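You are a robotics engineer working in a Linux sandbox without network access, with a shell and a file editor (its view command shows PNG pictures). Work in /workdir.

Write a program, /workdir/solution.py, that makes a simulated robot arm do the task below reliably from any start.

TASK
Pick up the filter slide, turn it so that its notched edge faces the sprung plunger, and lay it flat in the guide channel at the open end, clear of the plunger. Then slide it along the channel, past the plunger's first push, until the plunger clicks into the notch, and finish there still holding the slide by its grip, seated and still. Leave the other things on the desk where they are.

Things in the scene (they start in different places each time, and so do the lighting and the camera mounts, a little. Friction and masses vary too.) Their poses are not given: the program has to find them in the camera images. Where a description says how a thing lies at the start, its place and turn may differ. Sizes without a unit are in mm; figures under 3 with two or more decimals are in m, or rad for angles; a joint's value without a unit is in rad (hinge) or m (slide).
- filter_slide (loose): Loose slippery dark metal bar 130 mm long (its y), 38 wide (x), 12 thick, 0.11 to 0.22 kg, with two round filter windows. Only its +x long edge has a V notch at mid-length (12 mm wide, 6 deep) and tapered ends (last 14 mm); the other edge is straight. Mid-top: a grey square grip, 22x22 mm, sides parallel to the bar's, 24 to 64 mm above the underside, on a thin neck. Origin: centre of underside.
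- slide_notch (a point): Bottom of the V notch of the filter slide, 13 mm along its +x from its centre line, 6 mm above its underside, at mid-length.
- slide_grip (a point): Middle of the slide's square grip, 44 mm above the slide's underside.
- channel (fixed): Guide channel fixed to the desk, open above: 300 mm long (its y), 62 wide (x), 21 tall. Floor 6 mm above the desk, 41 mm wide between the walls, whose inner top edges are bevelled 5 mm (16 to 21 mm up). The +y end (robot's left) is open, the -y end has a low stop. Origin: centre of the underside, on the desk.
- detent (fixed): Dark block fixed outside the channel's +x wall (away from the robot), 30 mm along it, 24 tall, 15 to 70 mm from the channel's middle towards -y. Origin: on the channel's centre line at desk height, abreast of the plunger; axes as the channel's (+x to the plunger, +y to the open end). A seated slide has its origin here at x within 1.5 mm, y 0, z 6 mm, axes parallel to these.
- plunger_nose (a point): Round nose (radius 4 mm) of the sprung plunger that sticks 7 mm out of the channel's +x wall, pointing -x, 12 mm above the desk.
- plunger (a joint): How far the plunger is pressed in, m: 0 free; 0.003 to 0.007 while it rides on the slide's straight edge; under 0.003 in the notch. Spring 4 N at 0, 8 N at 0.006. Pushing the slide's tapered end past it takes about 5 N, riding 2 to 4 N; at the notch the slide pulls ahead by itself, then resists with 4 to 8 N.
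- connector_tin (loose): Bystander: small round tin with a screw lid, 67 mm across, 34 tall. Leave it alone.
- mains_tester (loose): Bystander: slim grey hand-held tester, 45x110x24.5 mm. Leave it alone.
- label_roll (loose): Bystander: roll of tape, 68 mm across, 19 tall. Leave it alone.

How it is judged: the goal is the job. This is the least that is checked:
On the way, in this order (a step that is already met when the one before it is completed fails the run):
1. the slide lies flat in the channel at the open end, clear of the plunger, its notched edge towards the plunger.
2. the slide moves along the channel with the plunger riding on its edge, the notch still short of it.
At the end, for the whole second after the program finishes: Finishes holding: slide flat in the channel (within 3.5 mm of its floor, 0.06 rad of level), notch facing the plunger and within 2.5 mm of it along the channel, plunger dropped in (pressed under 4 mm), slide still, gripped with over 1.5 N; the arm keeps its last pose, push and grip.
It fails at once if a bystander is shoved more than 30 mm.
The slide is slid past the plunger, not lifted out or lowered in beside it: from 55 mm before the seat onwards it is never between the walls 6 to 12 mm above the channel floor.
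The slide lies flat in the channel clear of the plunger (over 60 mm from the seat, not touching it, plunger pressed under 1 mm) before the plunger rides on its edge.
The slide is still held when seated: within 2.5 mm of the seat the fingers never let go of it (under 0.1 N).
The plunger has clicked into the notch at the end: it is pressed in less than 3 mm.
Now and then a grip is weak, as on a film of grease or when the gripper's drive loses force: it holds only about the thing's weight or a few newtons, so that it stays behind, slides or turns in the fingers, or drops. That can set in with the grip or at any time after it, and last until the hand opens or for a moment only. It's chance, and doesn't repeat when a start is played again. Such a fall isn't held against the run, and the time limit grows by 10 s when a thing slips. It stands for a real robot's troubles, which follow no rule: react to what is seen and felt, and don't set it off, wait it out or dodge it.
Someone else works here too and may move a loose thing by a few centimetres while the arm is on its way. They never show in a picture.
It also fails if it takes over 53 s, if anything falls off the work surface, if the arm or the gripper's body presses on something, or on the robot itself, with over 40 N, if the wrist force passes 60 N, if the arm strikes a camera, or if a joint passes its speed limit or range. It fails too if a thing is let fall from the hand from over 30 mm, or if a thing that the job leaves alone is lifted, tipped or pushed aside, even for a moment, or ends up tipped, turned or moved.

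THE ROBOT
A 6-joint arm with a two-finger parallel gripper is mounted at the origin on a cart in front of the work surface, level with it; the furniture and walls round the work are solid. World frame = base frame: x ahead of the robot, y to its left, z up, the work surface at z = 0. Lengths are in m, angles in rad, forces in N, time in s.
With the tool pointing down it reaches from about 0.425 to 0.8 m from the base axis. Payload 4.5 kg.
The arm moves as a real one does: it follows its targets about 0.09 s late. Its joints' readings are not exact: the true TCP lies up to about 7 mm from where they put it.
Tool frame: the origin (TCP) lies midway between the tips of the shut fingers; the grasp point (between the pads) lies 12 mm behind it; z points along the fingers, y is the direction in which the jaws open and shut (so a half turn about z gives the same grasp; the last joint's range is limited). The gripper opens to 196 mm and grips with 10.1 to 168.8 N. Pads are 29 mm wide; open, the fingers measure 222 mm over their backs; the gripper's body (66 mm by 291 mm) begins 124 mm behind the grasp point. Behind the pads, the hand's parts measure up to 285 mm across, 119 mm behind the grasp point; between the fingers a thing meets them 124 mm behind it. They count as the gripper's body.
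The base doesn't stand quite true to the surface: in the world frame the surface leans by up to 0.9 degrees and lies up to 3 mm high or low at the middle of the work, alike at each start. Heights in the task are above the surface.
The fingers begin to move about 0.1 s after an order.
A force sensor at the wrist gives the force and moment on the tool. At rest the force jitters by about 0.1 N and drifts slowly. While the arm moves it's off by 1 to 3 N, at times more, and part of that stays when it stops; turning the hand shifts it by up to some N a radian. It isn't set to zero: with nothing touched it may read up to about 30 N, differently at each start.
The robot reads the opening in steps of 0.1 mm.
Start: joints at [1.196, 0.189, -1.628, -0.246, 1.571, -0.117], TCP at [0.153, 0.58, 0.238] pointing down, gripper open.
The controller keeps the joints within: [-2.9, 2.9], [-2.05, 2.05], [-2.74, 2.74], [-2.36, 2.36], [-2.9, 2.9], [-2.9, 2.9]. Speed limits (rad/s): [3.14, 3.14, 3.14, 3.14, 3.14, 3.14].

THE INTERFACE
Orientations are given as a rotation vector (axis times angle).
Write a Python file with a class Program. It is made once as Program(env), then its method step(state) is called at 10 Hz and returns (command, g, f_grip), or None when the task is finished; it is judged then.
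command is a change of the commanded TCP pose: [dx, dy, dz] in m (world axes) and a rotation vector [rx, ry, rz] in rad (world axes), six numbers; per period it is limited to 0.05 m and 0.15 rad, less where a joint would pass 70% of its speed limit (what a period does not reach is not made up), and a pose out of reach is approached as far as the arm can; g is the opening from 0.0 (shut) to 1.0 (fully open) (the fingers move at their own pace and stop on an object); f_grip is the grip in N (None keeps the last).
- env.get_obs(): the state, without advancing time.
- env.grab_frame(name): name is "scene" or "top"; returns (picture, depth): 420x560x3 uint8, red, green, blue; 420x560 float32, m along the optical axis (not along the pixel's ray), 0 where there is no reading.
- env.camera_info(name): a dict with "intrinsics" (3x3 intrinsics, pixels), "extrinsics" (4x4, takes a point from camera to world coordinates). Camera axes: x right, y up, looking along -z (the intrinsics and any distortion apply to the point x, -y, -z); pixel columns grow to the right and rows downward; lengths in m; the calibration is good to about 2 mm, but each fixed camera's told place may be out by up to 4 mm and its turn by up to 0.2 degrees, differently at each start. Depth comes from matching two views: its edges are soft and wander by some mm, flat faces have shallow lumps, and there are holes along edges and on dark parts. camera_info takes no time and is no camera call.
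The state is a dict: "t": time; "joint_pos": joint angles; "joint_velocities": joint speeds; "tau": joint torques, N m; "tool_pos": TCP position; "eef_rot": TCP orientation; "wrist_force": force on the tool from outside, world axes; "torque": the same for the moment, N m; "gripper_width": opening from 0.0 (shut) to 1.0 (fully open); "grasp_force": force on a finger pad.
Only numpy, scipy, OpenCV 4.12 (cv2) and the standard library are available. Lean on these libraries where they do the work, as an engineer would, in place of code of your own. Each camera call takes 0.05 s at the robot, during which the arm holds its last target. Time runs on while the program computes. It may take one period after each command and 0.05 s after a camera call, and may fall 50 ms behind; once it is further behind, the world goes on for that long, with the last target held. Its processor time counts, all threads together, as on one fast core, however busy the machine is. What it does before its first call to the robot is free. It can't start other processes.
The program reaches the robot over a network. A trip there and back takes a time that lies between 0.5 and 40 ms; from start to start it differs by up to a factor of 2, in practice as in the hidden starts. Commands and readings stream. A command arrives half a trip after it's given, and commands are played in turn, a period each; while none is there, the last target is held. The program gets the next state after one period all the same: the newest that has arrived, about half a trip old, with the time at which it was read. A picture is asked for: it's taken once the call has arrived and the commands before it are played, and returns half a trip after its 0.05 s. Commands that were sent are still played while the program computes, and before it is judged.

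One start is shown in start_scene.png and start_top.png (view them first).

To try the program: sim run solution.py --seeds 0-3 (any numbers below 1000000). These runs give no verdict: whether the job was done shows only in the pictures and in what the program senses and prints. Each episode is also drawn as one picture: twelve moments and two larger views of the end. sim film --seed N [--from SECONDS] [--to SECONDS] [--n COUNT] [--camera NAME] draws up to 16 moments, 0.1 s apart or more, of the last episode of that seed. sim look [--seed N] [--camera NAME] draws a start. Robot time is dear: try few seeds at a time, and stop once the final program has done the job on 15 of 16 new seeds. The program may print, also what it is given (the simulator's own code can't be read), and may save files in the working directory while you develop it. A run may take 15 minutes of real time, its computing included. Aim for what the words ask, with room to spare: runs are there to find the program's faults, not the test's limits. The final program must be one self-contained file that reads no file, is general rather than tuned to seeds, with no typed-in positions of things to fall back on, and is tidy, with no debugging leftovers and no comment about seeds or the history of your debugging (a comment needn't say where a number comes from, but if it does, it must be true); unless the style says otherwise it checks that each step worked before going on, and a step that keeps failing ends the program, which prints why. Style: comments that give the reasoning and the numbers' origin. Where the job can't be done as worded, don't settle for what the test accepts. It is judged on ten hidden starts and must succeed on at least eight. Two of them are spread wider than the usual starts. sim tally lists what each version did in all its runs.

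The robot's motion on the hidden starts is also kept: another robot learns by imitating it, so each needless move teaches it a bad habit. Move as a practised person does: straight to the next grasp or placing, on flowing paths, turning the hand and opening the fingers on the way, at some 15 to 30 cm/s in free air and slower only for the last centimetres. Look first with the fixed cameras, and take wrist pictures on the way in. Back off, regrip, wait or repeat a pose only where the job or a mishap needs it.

View /workdir/start_scene.png

View /workdir/start_top.png

```bash
cd /workdir; ls -la; sim --help; sim run --help; sim film --help; sim look --help; python3 -V; nproc
```

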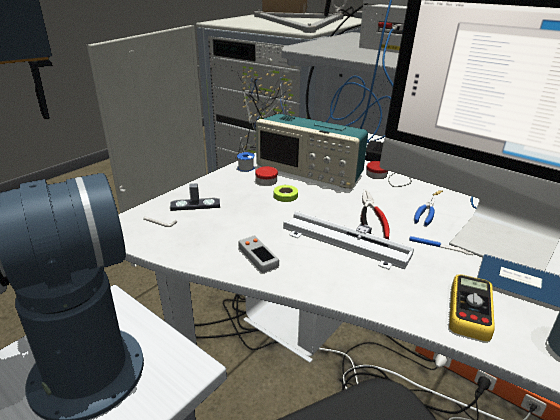

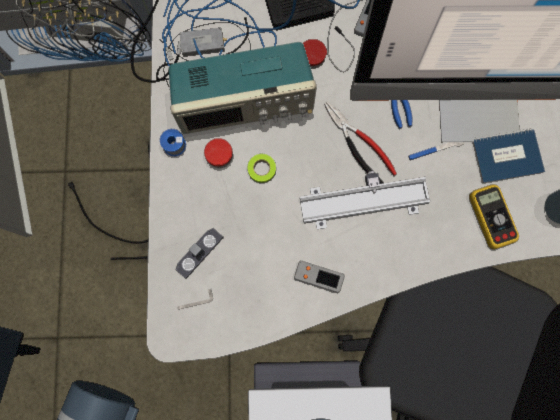

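```text
total 804
drwxr-xr-x  3 agent agent   4096 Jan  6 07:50 .
drwxr-xr-x 23 root  root    4096 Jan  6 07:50 ..
drwxr-xr-x  2 agent agent   4096 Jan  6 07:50 pics
-rw-r--r--  1 agent agent 430756 Jan  1  1970 start_scene.png
-rw-r--r--  1 agent agent 375116 Jan  1  1970 start_top.png
usage: sim [-h] {run,look,film,tally} ...

positional arguments:
  {run,look,film,tally}

options:
  -h, --help            show this help message and exit
usage: sim run [-h] [--seeds SEEDS] [--film] program

positional arguments:
  program

options:
  -h, --help     show this help message and exit
  --seeds SEEDS
  --film
usage: sim film [-h] [--seed SEED] [--from START] [--to STOP] [--n N]
                [--camera CAMERA]

options:
  -h, --help       show this help message and exit
  --seed SEED
  --from START
  --to STOP
  --n N
  --camera CAMERA
usage: sim look [-h] [--seed SEED] [--camera CAMERA]

options:
  -h, --help       show this help message and exit
  --seed SEED
  --camera CAMERA
Python 3.13.15
4
```

```bash
cd /workdir; mkdir -p data; cat > grab.py <<'E'
import numpy as np, pickle, os, time
class Program:
    def __init__(s, env):
        s.env=env
    def step(s, st):
        d={'st':st}
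        for n in ('top','scene'):
            d[n]=[s.env.grab_frame(n) for _ in range(2)]
            d[n+'_i']=s.env.camera_info(n)
        k=len(os.listdir('/workdir/data'))
        pickle.dump(d,open(f'/workdir/data/{k}.pkl','wb'))
        print(k, st, d['top_i'], d['scene_i'])
        return None
E
sim run grab.py --seeds 0-5; ls data pics
```

```text
seed 0: ran (1.53 s)
  peaks (forces smoothed over 0.04 s; joint_speed as a share of its limit): {'wrist_N': 0.05, 'joint_speed': 0.0}
  printed:
    1 {'t': 0.0, 'joint_pos': array([ 1.19598762,  0.18887455, -1.62874683, -0.24561532,  1.57080338,
           -0.11703617]), 'joint_velocities': array([ 0.00065846, -0.00101713, -0.00075789,  0.0003194 , -0.00101615,
           -0.00040468]), 'tau': array([-1.09243480e-01, -4.25358029e+01,  2.92559123e+01, -8.23101339e+00,
           -3.02382985e-02,  1.01986428e-02]), 'tool_pos': array([0.15280049, 0.57978187, 0.23796567]), 'eef_rot': array([ 2.48804955e+00,  1.91711894e+00, -1.63574003e-03]), 'wrist_force': array([  6.71096872,  12.94077805, -21.67850063]), 'torque': array([ 0.34492638, -0.40824296, -0.13628105]), 'grasp_force': 0.0, 'gripper_width': 1.0000203562340968} {'intrinsics': array([[591.52824931,   0.        , 281.42199233],
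           [  0.        , 591.52824931, 218.65954901],
           [  0.        ,   0.        ,   1.        ]]), 'extrinsics': array([[ 0.004063  ,  0.98625519, -0.1651793 ,  0.30256275],
           [-0.99991646,  0.00603369,  0.01143062,  0.09411074],
           [ 0.01227015,  0.16511906,  0.98619731,  1.35337466],
           [ 0.        ,  0.        ,  0.        ,  1.        ]])} {'intrinsics': array([[424.86005211,   0.        , 272.67372417],
           [  0.        , 424.86005211, 200.78405264],
           [  0.        ,   0.        ,   1.        ]]), 'extrinsics': array([[ 0.64217366,  0.41419989, -0.6450205 , -0.14352546],
           [-0.76621893,  0.32176741, -0.55621424, -0.50125799],
           [-0.0228373 ,  0.85141305,  0.52399835,  0.57410685],
           [ 0.        ,  0.        ,  0.        ,  1.        ]])}
seed 1: ran (1.54 s)
  peaks (forces smoothed over 0.04 s; joint_speed as a share of its limit): {'wrist_N': 0.05, 'joint_speed': 0.0}
  printed:
    2 {'t': 0.0, 'joint_pos': array([ 1.19600445,  0.18888997, -1.6287703 , -0.24563207,  1.57080813,
           -0.11699166]), 'joint_velocities': array([-0.00029521, -0.00034486, -0.00055449,  0.00083596,  0.0016376 ,
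            0.00079863]), 'tau': array([-1.03703767e-01, -4.25693015e+01,  2.92685559e+01, -8.22721963e+00,
           -2.00915415e-03,  2.37694244e-02]), 'tool_pos': array([0.15278775, 0.57978097, 0.23794791]), 'eef_rot': array([ 2.48807027e+00,  1.91708002e+00, -1.66937370e-03]), 'wrist_force': array([  1.9387815 , -12.30666475,  -5.5892809 ]), 'torque': array([-0.13812526,  0.04244891, -0.13233332]), 'grasp_force': 0.0, 'gripper_width': 1.0000203562340968} {'intrinsics': array([[591.52824931,   0.        , 281.42199233],
           [  0.        , 591.52824931, 218.65954901],
           [  0.        ,   0.        ,   1.        ]]), 'extrinsics': array([[-0.01913946,  0.98986386, -0.14072388,  0.3047978 ],
           [-0.99970171, -0.01681101,  0.01771652,  0.08263707],
           [ 0.01517123,  0.14102099,  0.98989035,  1.35058052],
           [ 0.        ,  0.        ,  0.        ,  1.        ]])} {'intrinsics': array([[424.86005211,   0.        , 272.67372417],
           [  0.        , 424.86005211, 200.78405264],
           [  0.        ,   0.        ,   1.        ]]), 'extrinsics': array([[ 0.6474086 ,  0.39642967, -0.65092674, -0.1281965 ],
           [-0.76214233,  0.33796266, -0.5521959 , -0.48341331],
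           [ 0.0010821 ,  0.85359519,  0.52093577,  0.57843599],
           [ 0.        ,  0.        ,  0.        ,  1.        ]])}
seed 2: ran (1.54 s)
  peaks (forces smoothed over 0.04 s; joint_speed as a share of its limit): {'wrist_N': 0.05, 'joint_speed': 0.0}
  printed:
    3 {'t': 0.0, 'joint_pos': array([ 1.1960271 ,  0.18889055, -1.62875948, -0.24561689,  1.57078982,
           -0.11697816]), 'joint_velocities': array([-0.00046718, -0.00120589,  0.00150013,  0.00139093,  0.00096937,
           -0.00141872]), 'tau': array([-1.09151709e-01, -4.25918196e+01,  2.92549140e+01, -8.23152265e+00,
           -2.79203071e-02, -1.84212727e-02]), 'tool_pos': array([0.15277981, 0.57978176, 0.23794985]), 'eef_rot': array([ 2.48804703e+00,  1.91708027e+00, -1.66122316e-03]), 'wrist_force': array([ -0.50138364,  -4.71439932, -18.59587783]), 'torque': array([ 0.13628177,  0.2632999 , -0.06954438]), 'grasp_force': 0.0, 'gripper_width': 1.0000203562340968} {'intrinsics': array([[591.52824931,   0.        , 281.42199233],
           [  0.        , 591.52824931, 218.65954901],
           [  0.        ,   0.        ,   1.        ]]), 'extrinsics': array([[-0.02877759,  0.98672797, -0.15981165,  0.28945474],
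           [-0.99958165, -0.0279443 ,  0.00745956,  0.07633285],
           [ 0.00289473,  0.15995946,  0.98711934,  1.3773584 ],
           [ 0.        ,  0.        ,  0.        ,  1.        ]])} {'intrinsics': array([[424.86005211,   0.        , 272.67372417],
           [  0.        , 424.86005211, 200.78405264],
           [  0.        ,   0.        ,   1.        ]]), 'extrinsics': array([[ 0.65038647,  0.39803638, -0.6469656 , -0.14749465],
           [-0.75956259,  0.3496248 , -0.54847714, -0.50306473],
           [ 0.00788137,  0.84813297,  0.52972478,  0.58472102],
           [ 0.        ,  0.        ,  0.        ,  1.        ]])}
seed 3: ran (1.52 s)
  peaks (forces smoothed over 0.04 s; joint_speed as a share of its limit): {'wrist_N': 0.05, 'joint_speed': 0.0}
  printed:
    0 {'t': 0.0, 'joint_pos': array([ 1.19601078,  0.18888752, -1.62877628, -0.2456188 ,  1.57083078,
           -0.11700053]), 'joint_velocities': array([-0.00069429,  0.00010108,  0.00077408,  0.00166545, -0.00013869,
           -0.00109486]), 'tau': array([-1.30532747e-01, -4.26296523e+01,  2.92491589e+01, -8.20286271e+00,
           -1.58654877e-02, -3.68314442e-03]), 'tool_pos': array([0.152775  , 0.57977851, 0.23794325]), 'eef_rot': array([ 2.48806426e+00,  1.91710548e+00, -1.71029251e-03]), 'wrist_force': array([ 6.09895063, -0.03236388,  0.55425049]), 'torque': array([-0.00117649, -0.07980368, -0.04044482]), 'grasp_force': 0.0, 'gripper_width': 1.0000203562340968} {'intrinsics': array([[591.52824931,   0.        , 281.42199233],
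           [  0.        , 591.52824931, 218.65954901],
           [  0.        ,   0.        ,   1.        ]]), 'extrinsics': array([[-0.01245024,  0.98891894, -0.1479335 ,  0.30491344],
           [-0.99991378, -0.01169568,  0.00596952,  0.07573579],
           [ 0.00417319,  0.14799506,  0.98897929,  1.37262278],
           [ 0.        ,  0.        ,  0.        ,  1.        ]])} {'intrinsics': array([[424.86005211,   0.        , 272.67372417],
           [  0.        , 424.86005211, 200.78405264],
           [  0.        ,   0.        ,   1.        ]]), 'extrinsics': array([[ 0.67443895,  0.36960759, -0.63915752, -0.13857152],
           [-0.73784688,  0.36873377, -0.56534714, -0.49180036],
           [ 0.02672237,  0.85289252,  0.52140222,  0.58868298],
           [ 0.        ,  0.        ,  0.        ,  1.        ]])}
seed 4: ran (1.52 s)
  peaks (forces smoothed over 0.04 s; joint_speed as a share of its limit): {'wrist_N': 0.05, 'joint_speed': 0.0}
  printed:
    4 {'t': 0.0, 'joint_pos': array([ 1.19600842,  0.18889068, -1.62876423, -0.24560531,  1.57081164,
           -0.11700167]), 'joint_velocities': array([-1.81884723e-04, -2.61401925e-04,  2.30893423e-04,  2.77781981e-04,
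           -5.02763346e-04, -7.66342906e-05]), 'tau': array([-1.13606815e-01, -4.26116405e+01,  2.92490444e+01, -8.22139213e+00,
           -5.07662937e-02, -1.39989920e-02]), 'tool_pos': array([0.15278216, 0.57977627, 0.23794468]), 'eef_rot': array([ 2.48805054e+00,  1.91709253e+00, -1.70103884e-03]), 'wrist_force': array([-15.17002257,  -1.26165755,  -4.59280394]), 'torque': array([ 0.0139175 ,  0.47706234, -0.16728707]), 'grasp_force': 0.0, 'gripper_width': 1.0000203562340968} {'intrinsics': array([[591.52824931,   0.        , 281.42199233],
           [  0.        , 591.52824931, 218.65954901],
           [  0.        ,   0.        ,   1.        ]]), 'extrinsics': array([[-0.03121557,  0.98547988, -0.16689817,  0.30656466],
           [-0.99941669, -0.02846025,  0.01887589,  0.08110921],
           [ 0.01385185,  0.16739004,  0.98579344,  1.34805818],
           [ 0.        ,  0.        ,  0.        ,  1.        ]])} {'intrinsics': array([[424.86005211,   0.        , 272.67372417],
           [  0.        , 424.86005211, 200.78405264],
           [  0.        ,   0.        ,   1.        ]]), 'extrinsics': array([[ 0.64399667,  0.41409679, -0.64326677, -0.13181951],
           [-0.76498085,  0.35792671, -0.53543699, -0.48028884],
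           [ 0.00851962,  0.8369064 ,  0.54727972,  0.59829058],
           [ 0.        ,  0.        ,  0.        ,  1.        ]])}
seed 5: ran (1.54 s)
  peaks (forces smoothed over 0.04 s; joint_speed as a share of its limit): {'wrist_N': 0.05, 'joint_speed': 0.0}
  printed:
    5 {'t': 0.0, 'joint_pos': array([ 1.19601205,  0.18887284, -1.6287686 , -0.24564447,  1.57081484,
           -0.11702282]), 'joint_velocities': array([ 3.43573783e-04,  8.67479193e-04, -4.91839519e-05, -3.37515018e-04,
            5.58779878e-04, -4.26361665e-04]), 'tau': array([-1.11079961e-01, -4.26584607e+01,  2.92234573e+01, -8.20961783e+00,
           -5.76226725e-02,  1.18734713e-02]), 'tool_pos': array([0.15278321, 0.57978762, 0.23796178]), 'eef_rot': array([ 2.48805041e+00,  1.91714155e+00, -1.63273486e-03]), 'wrist_force': array([  2.97886694, -15.22734403,  -2.97105015]), 'torque': array([-0.89658733, -0.29806794,  0.62243505]), 'grasp_force': 0.0, 'gripper_width': 1.0000203562340968} {'intrinsics': array([[591.52824931,   0.        , 281.42199233],
           [  0.        , 591.52824931, 218.65954901],
           [  0.        ,   0.        ,   1.        ]]), 'extrinsics': array([[-0.01827727,  0.98493389, -0.1719627 ,  0.28050814],
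           [-0.99977535, -0.01615758,  0.01371816,  0.08194745],
           [ 0.01073298,  0.1721748 ,  0.98500794,  1.37760724],
           [ 0.        ,  0.        ,  0.        ,  1.        ]])} {'intrinsics': array([[424.86005211,   0.        , 272.67372417],
           [  0.        , 424.86005211, 200.78405264],
           [  0.        ,   0.        ,   1.        ]]), 'extrinsics': array([[ 0.63316586,  0.39184625, -0.66750094, -0.13756698],
           [-0.77397893,  0.3120684 , -0.55097181, -0.47484317],
           [-0.00759029,  0.8654882 ,  0.5008718 ,  0.57591416],
           [ 0.        ,  0.        ,  0.        ,  1.        ]])}
6 run
data:
0.pkl
1.pkl
2.pkl
3.pkl
4.pkl
5.pkl

pics:
```

```bash
cd /workdir; cat > v.py <<'E'
import pickle,numpy as np,cv2
T=[];S=[]
for k in range(6):
    d=pickle.load(open(f'data/{k}.pkl','rb'))
    T.append(d['top'][0][0]);S.append(d['scene'][0][0])
cv2.imwrite('pics/t.png',np.vstack([np.hstack(T[:3]),np.hstack(T[3:])])[...,::-1])
cv2.imwrite('pics/s.png',np.vstack([np.hstack(S[:3]),np.hstack(S[3:])])[...,::-1])
d=pickle.load(open(f'data/1.pkl','rb'))
im,dp=d['top'][0]
E=d['top_i']['extrinsics'];K=d['top_i']['intrinsics']
def cloud(dp,K,E):
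    v,u=np.mgrid[:420,:560]
    p=np.stack([(u-K[0,2])/K[0,0]*dp,-(v-K[1,2])/K[1,1]*dp,-dp],-1)
    return p@E[:3,:3].T+E[:3,3]
o=[]
for n,sl in (('top',np.s_[130:310,140:460]),('scene',np.s_[140:320,130:450])):
    im,dp=d[n][0]
    P=cloud(dp,d[n+'_i']['intrinsics'],d[n+'_i']['extrinsics'])
    h=cv2.applyColorMap(np.clip((P[...,2]+.01)/.08*255,0,255).astype('u1'),cv2.COLORMAP_TURBO);h[dp==0]=0
    o.append(np.hstack([cv2.resize(x[sl],None,fx=3,fy=3,interpolation=cv2.INTER_NEAREST) for x in (im[...,::-1],h)]))
    print(np.std((d[n][0][1]-d[n][1][1])[sl][(d[n][0][1]*d[n][1][1])[sl]>0]))
cv2.imwrite('pics/z.png',np.vstack(o))
E
python3 v.py; python3 -c "import matplotlib, scipy; print(scipy.__version__)"
```

View /workdir/pics/t.png

View /workdir/pics/s.png

View /workdir/pics/z.png

```text
0.005068863
0.006848226
Traceback (most recent call last):
  File "<string>", line 1, in <module>
    import matplotlib, scipy; print(scipy.__version__)
    ^^^^^^^^^^^^^^^^^^^^^^^^
ModuleNotFoundError: No module named 'matplotlib'
```

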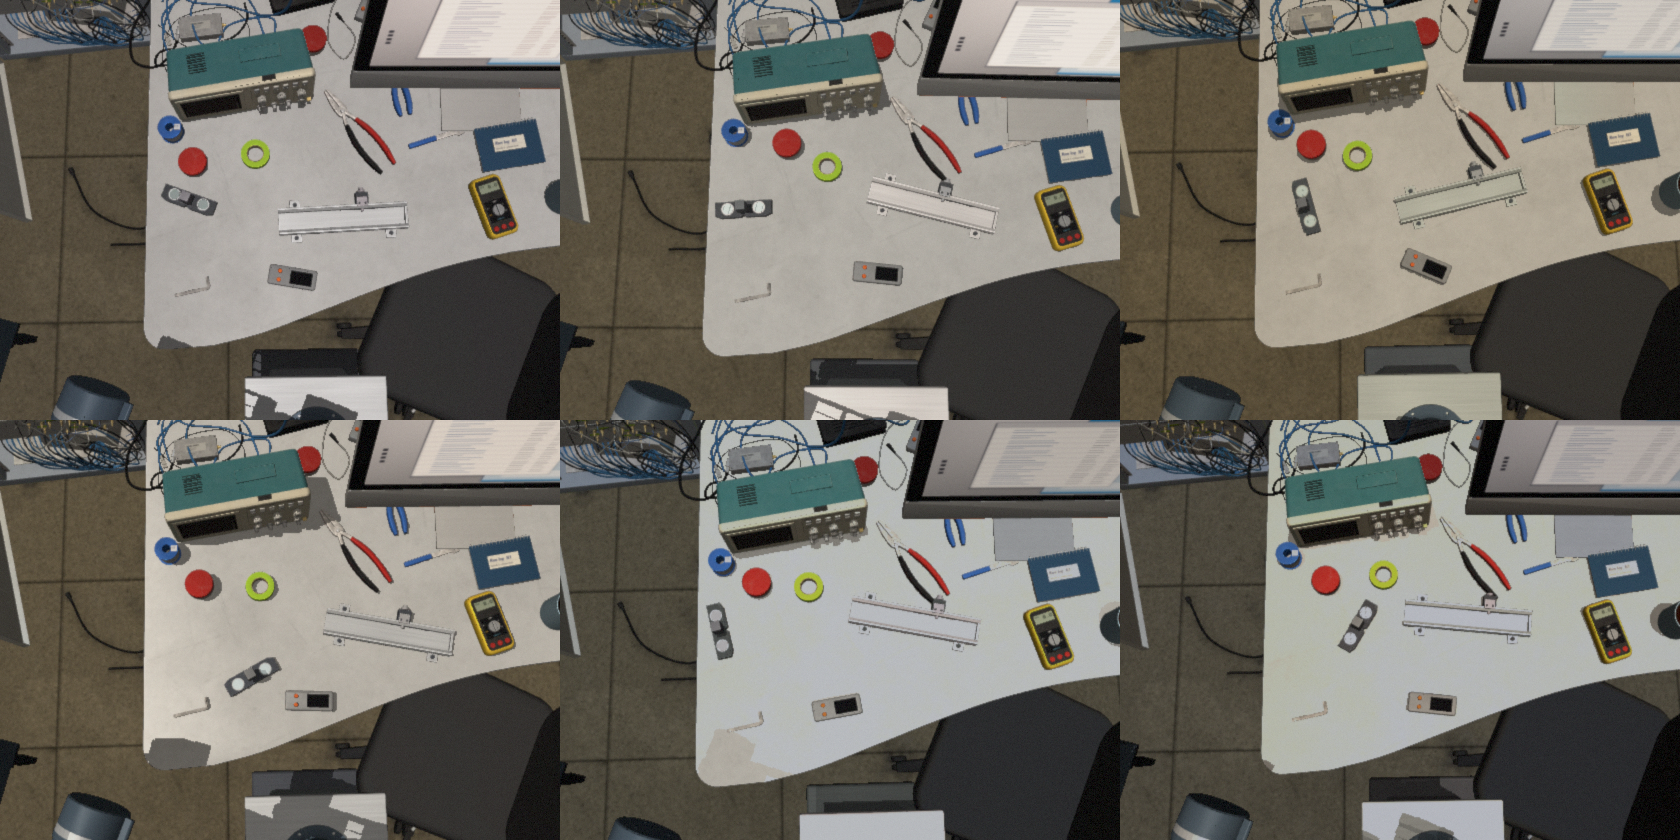

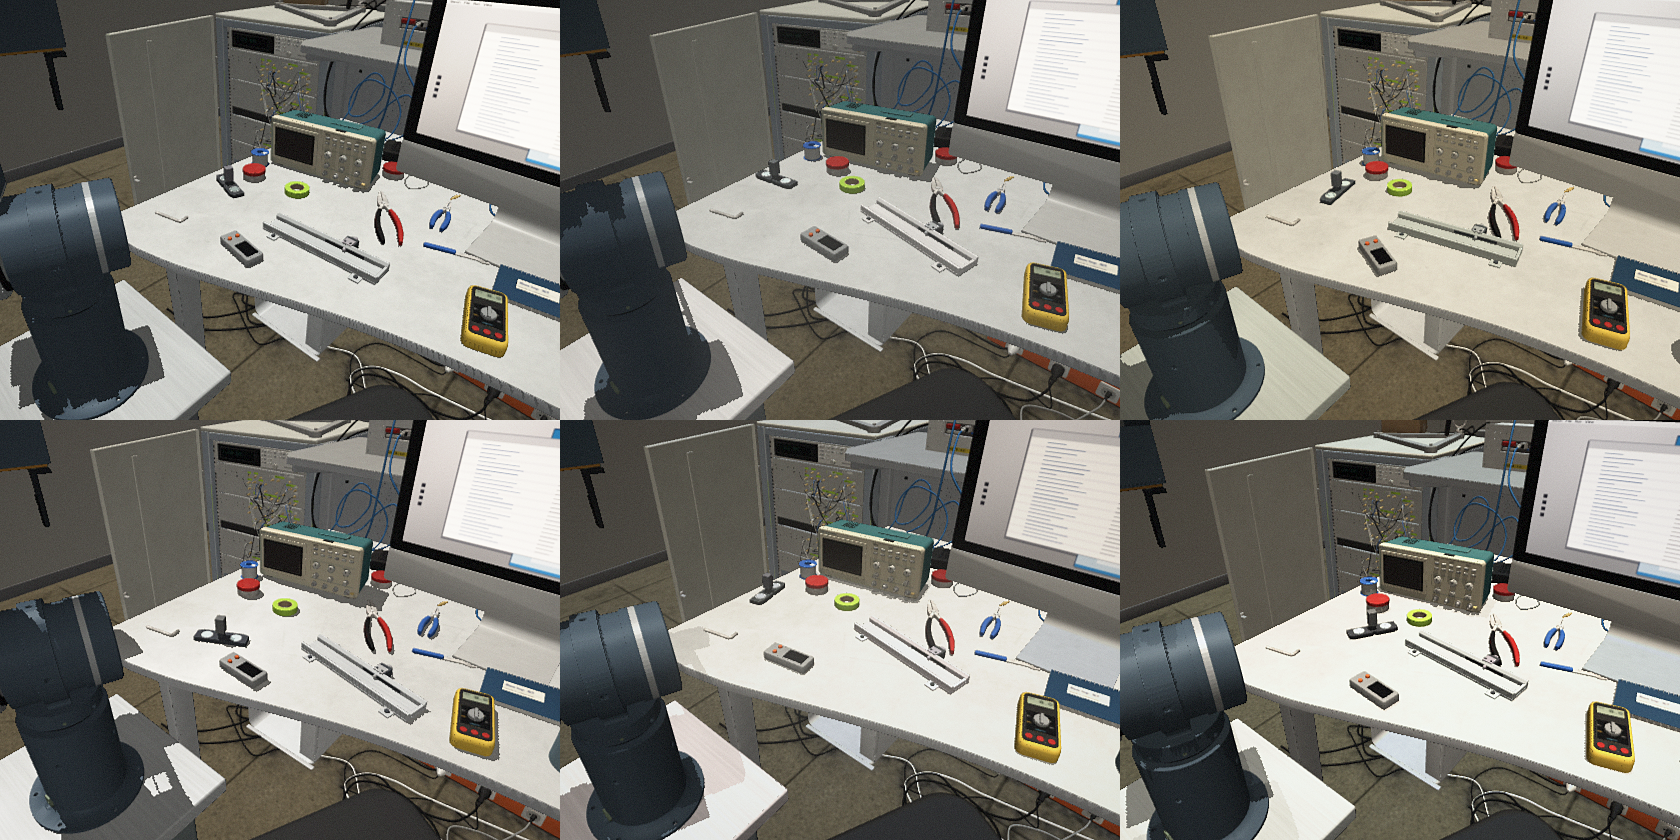

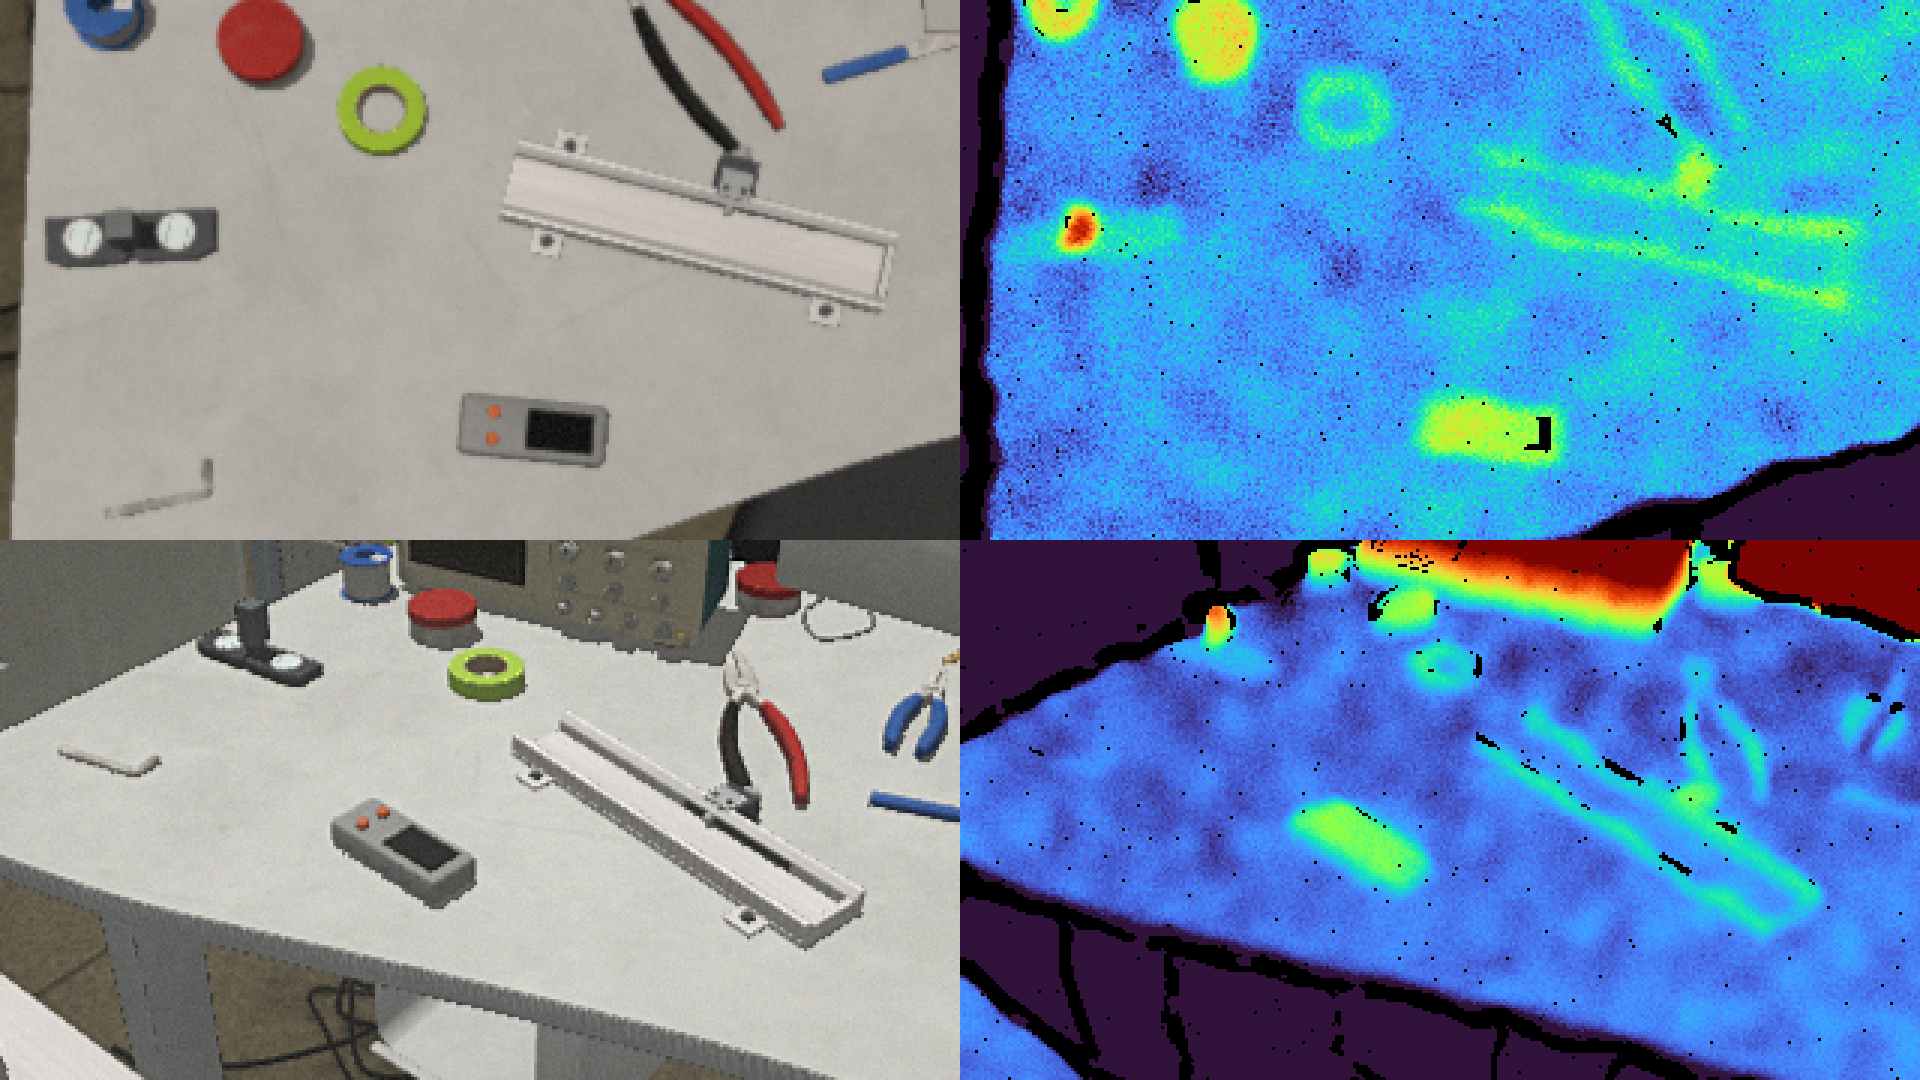

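```bash
cd /workdir; cat > u.py <<'E'
import pickle,numpy as np,cv2
def load(k): return pickle.load(open(f'data/{k}.pkl','rb'))
def cloud(dp,K,E):
    v,u=np.mgrid[:420,:560]
    p=np.stack([(u-K[0,2])/K[0,0]*dp,-(v-K[1,2])/K[1,1]*dp,-dp],-1)
    return p@E[:3,:3].T+E[:3,3]
def proj(P,K,E):
    p=(P-E[:3,3])@E[:3,:3]
    return np.stack([K[0,2]+K[0,0]*p[...,0]/-p[...,2],K[1,2]+K[1,1]*p[...,1]/p[...,2]],-1)
E
cat > v.py <<'E'
from u import *
sp=[(190,199),(184,209),(186,206),(253,256),(160,211),(238,205)]
sp=[sp[3],sp[0],sp[1],sp[2],sp[4],sp[5]]
rows=[];rows2=[]
for k in range(6):
    d=load(k)
    for n in ('top','scene'):
        K,E=d[n+'_i']['intrinsics'],d[n+'_i']['extrinsics']
        P=cloud(d[n][0][1],K,E)
        m=(P[...,0]>.4)&(P[...,0]<.7)&(abs(P[...,1]-.1)<.3)&(abs(P[...,2])<.02)&(d[n][0][1]>0)
        Q=P[m]
        for _ in range(4):
            A=np.c_[Q[:,0]-.55,Q[:,1]-.1,np.ones(len(Q))];c=np.linalg.lstsq(A,Q[:,2],rcond=None)[0];r=Q[:,2]-A@c;Q=Q[abs(r)<2*r.std()]
        print(k,n,c.round(4),r.std())
    K,E=d['top_i']['intrinsics'],d['top_i']['extrinsics']
    im=d['top'][0][0]
    P=cloud(d['top'][0][1],K,E)
    h=cv2.GaussianBlur(P[...,2].astype('f4')*(d['top'][0][1]>0),(0,0),1.5)
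    h[:180]=0;h[300:]=0;h[:,300:]=0
    v,u=np.unravel_index(h.argmax(),h.shape); print(P[v,u])
    rows.append(cv2.resize(im[v-40:v+40,u-36:u+44],None,fx=7,fy=7,interpolation=cv2.INTER_CUBIC))
    rows2.append(cv2.resize(im[165:255,260:470],None,fx=4.5,fy=4.5,interpolation=cv2.INTER_CUBIC))
cv2.imwrite('pics/a.png',np.vstack([np.hstack(rows[:3]),np.hstack(rows[3:])])[...,::-1])
cv2.imwrite('pics/b.png',np.vstack([np.hstack(rows2[i:i+2]) for i in (0,2,4)])[...,::-1])
E
python3 v.py
```

View /workdir/pics/a.png

View /workdir/pics/b.png

```text
0 top [ 0.0013 -0.0171  0.0046] 0.0035945194869541155
0 scene [-0.0056 -0.013  -0.0008] 0.0029947723473560295
[0.5542023  0.28130342 0.06663531]
1 top [-0.0051 -0.0117  0.0066] 0.0033750327563592205
1 scene [ 0.0033 -0.007   0.0008] 0.0024251963421609325
[0.54613353 0.30428296 0.06095252]
2 top [ 0.0005 -0.0097 -0.0015] 0.0034159997436016285
2 scene [-0.0002 -0.01   -0.0022] 0.003065548887832983
[0.53457794 0.28129625 0.05475101]
3 top [ 0.0019 -0.0136  0.0027] 0.003256250170714429
3 scene [ 0.0041 -0.0094 -0.0016] 0.002715452763164631
[0.42076129 0.13917032 0.0552213 ]
4 top [ 0.0072 -0.0143 -0.0042] 0.0035066371104767492
4 scene [ 0.0027 -0.0117  0.0024] 0.002494186498758864
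[0.55940852 0.33343172 0.04473088]
5 top [ 0.0048 -0.0159  0.0026] 0.0035959645814841604
5 scene [ 0.006  -0.0109  0.0015] 0.0027165596472425698
[0.55304994 0.16604683 0.05946898]
```

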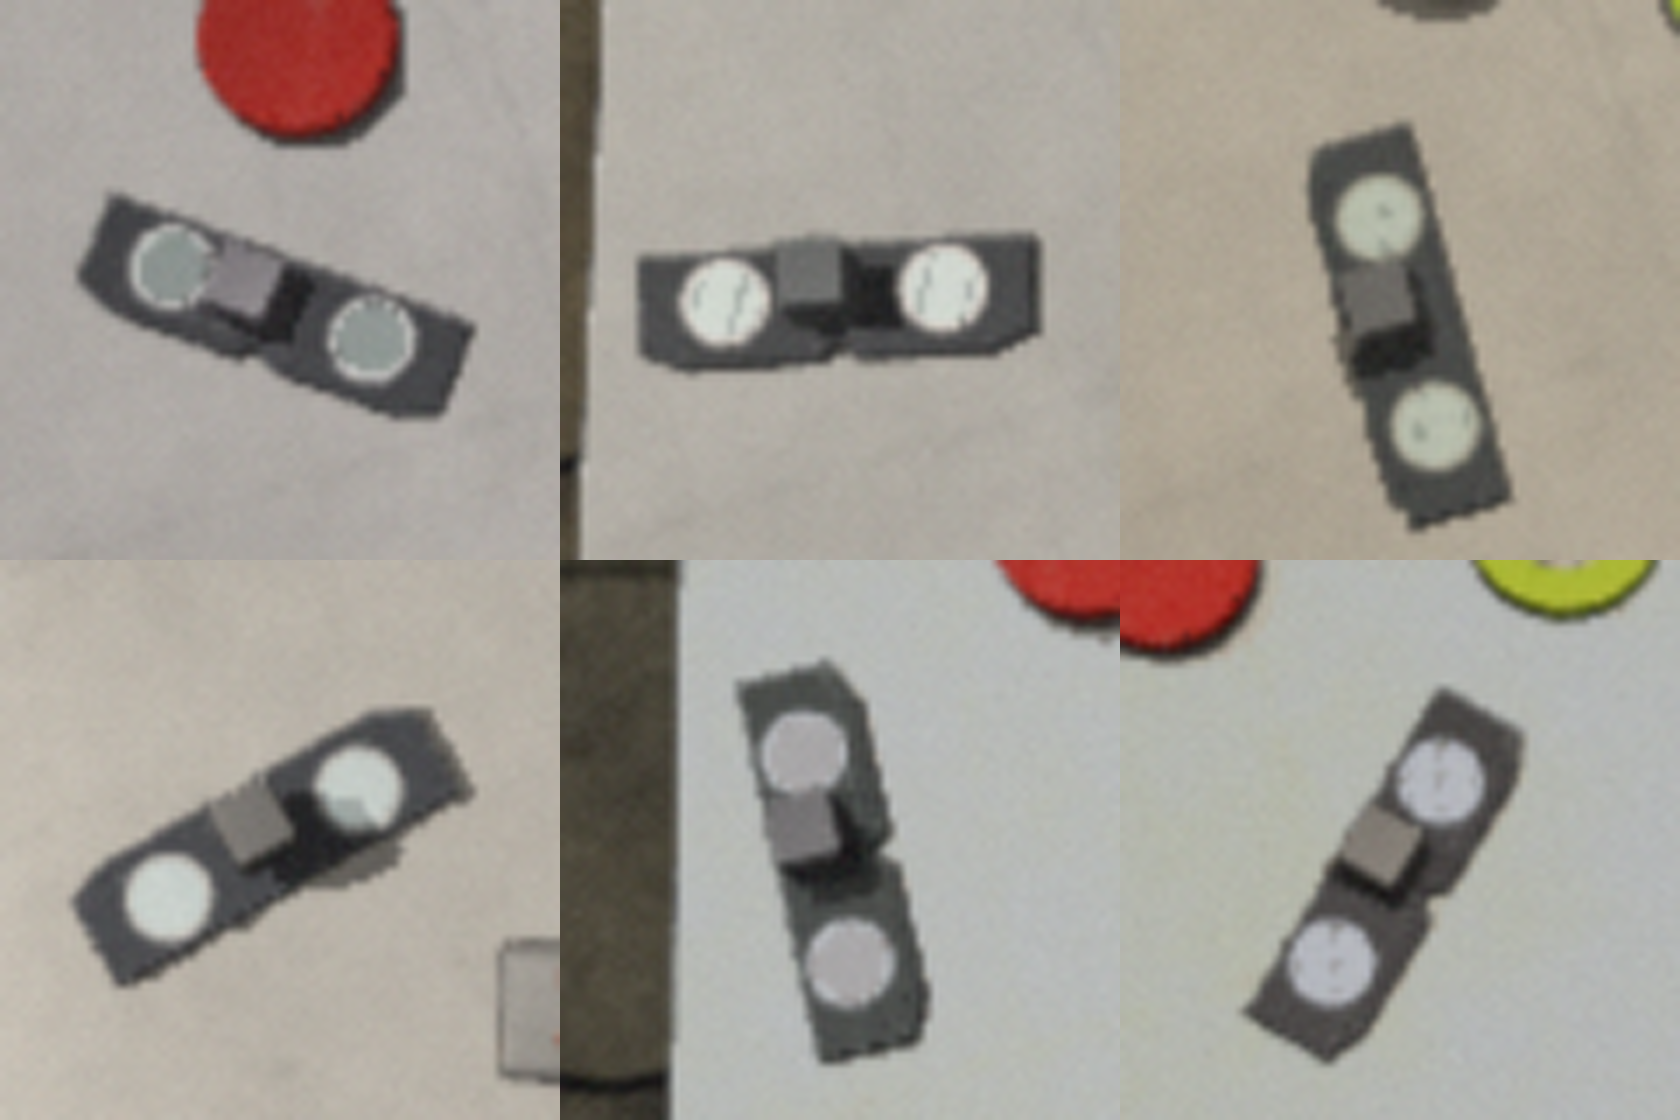

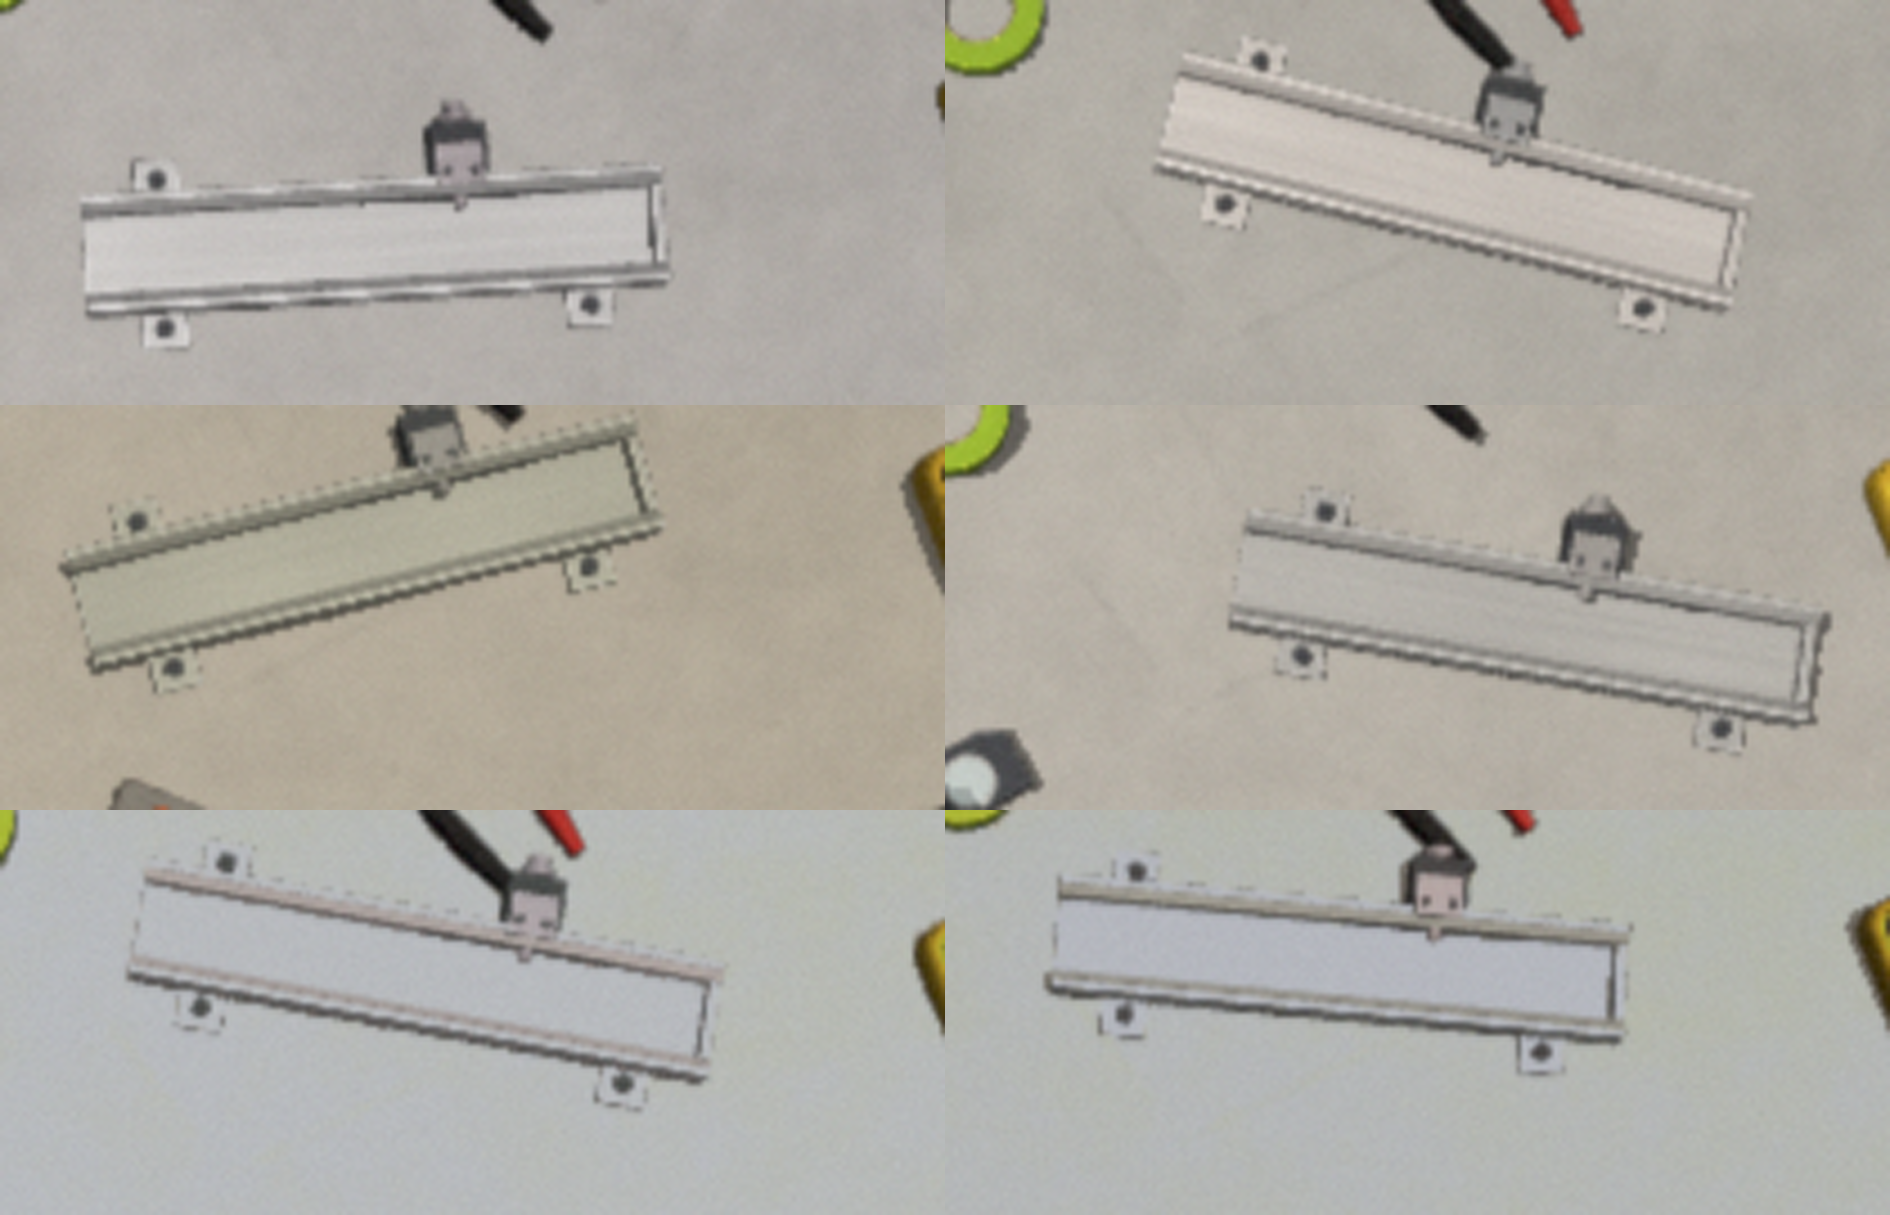

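```bash
cd /workdir; cat > v.py <<'E'
from u import *
from scipy.optimize import minimize
d=load(1)
H=np.full((300,400),-1.,'f4')
for n in ('top','scene'):
    K,E=d[n+'_i']['intrinsics'],d[n+'_i']['extrinsics']
    P=cloud(d[n][0][1],K,E)[d[n][0][1]>0]
    r=((1.1-P[:,0])/.004).astype(int);c=((.9-P[:,1])/.004).astype(int)
    m=(r>=0)&(r<300)&(c>=0)&(c<400)
    np.maximum.at(H,(r[m],c[m]),P[m,2])
h=cv2.applyColorMap(np.clip(H/.3*255,0,255).astype('u1'),cv2.COLORMAP_TURBO);h[H<-.05]=0
h=cv2.resize(h,None,fx=3,fy=3,interpolation=0)
for x in np.arange(0,1.1,.1):
    r=int((1.1-x)/.004*3);cv2.line(h,(0,r),(1200,r),(99,99,99));cv2.putText(h,f'{x:.1f}',(0,r),0,.5,(255,255,255))
for y in np.arange(-.6,.9,.1):
    r=int((.9-y)/.004*3);cv2.line(h,(r,0),(r,900),(99,99,99));cv2.putText(h,f'{y:.1f}',(r,890),0,.5,(255,255,255))
cv2.imwrite('pics/a.png',h)
# channel aligned views
def back(uv,z,K,E):
    r=E[:3,:3]@np.array([(uv[0]-K[0,2])/K[0,0],-(uv[1]-K[1,2])/K[1,1],-1]);return E[:3,3]+r*(z-E[2,3])/r[2]
sc={0:[(157,180),(165,329),(590,304)],1:[(316,61),(280,204),(698,308)],2:[(137,116),(173,263),(589,162)],3:[(381,107),(357,251),(775,324)],4:[(226,52),(200,197),(622,274)],5:[(191,61),(179,205),(596,242)]}
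z0={0:.0046,1:.0066,2:-.0015,3:.0027,4:-.0042,5:.0026}
out=[]
for k in range(6):
    d=load(k);K,E=d['top_i']['intrinsics'],d['top_i']['extrinsics']
    p=[back(((u+.5)/4.5-.5+260,(v+.5)/4.5-.5+165),z0[k]+.001+.005,K,E) for u,v in sc[k]]
    print(np.linalg.norm(p[0]-p[1]),np.linalg.norm(p[2]-p[1]))
    o=(p[0]+p[2])/2;o[2]-=.005;ey=p[1]-p[2];ey/=np.linalg.norm(ey);ex=np.cross(ey,[0,0,1])
    print(o,np.arctan2(ex[1],ex[0]))
    X,Y=np.meshgrid(np.arange(.08,-.06,-.0004),np.arange(.17,-.17,-.0004),indexing='ij')
    row=[]
    for n in ('top','scene'):
        K,E=d[n+'_i']['intrinsics'],d[n+'_i']['extrinsics']
        uv=proj(o+X[...,None]*ex+Y[...,None]*ey+[0,0,.021 if n=='top' else .018],K,E).astype('f4')
        row.append(cv2.remap((d[n][0][0]//2+d[n][1][0]//2),uv[...,0],uv[...,1],cv2.INTER_CUBIC))
    out.append(np.hstack(row))
cv2.imwrite('pics/b.png',np.vstack(out[:4])[...,::-1])
E
python3 v.py
```

View /workdir/pics/a.png

View /workdir/pics/b.png

```text
0.07795178032452817 0.21977126376505804
[ 0.50770554 -0.07466798  0.0056    ] 0.047139626622956454
0.07770094231544693 0.2194177761746902
[ 0.55943593 -0.13064303  0.0076    ] -0.24198664219629223
0.07842063202461012 0.22080001650523765
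[ 5.47995260e-01 -7.87634692e-02 -5.00000000e-04] 0.22268563148783507
0.0778484731280213 0.21964406922244856
[ 0.51898369 -0.18419492  0.0037    ] -0.20378453102602792
0.0779721929575155 0.22015931515513704
[ 0.57201499 -0.11365009 -0.0032    ] -0.21234300214081953
0.07778241098596785 0.2190202720801529
[ 0.56618117 -0.09279691  0.0036    ] -0.1063242600018172
```

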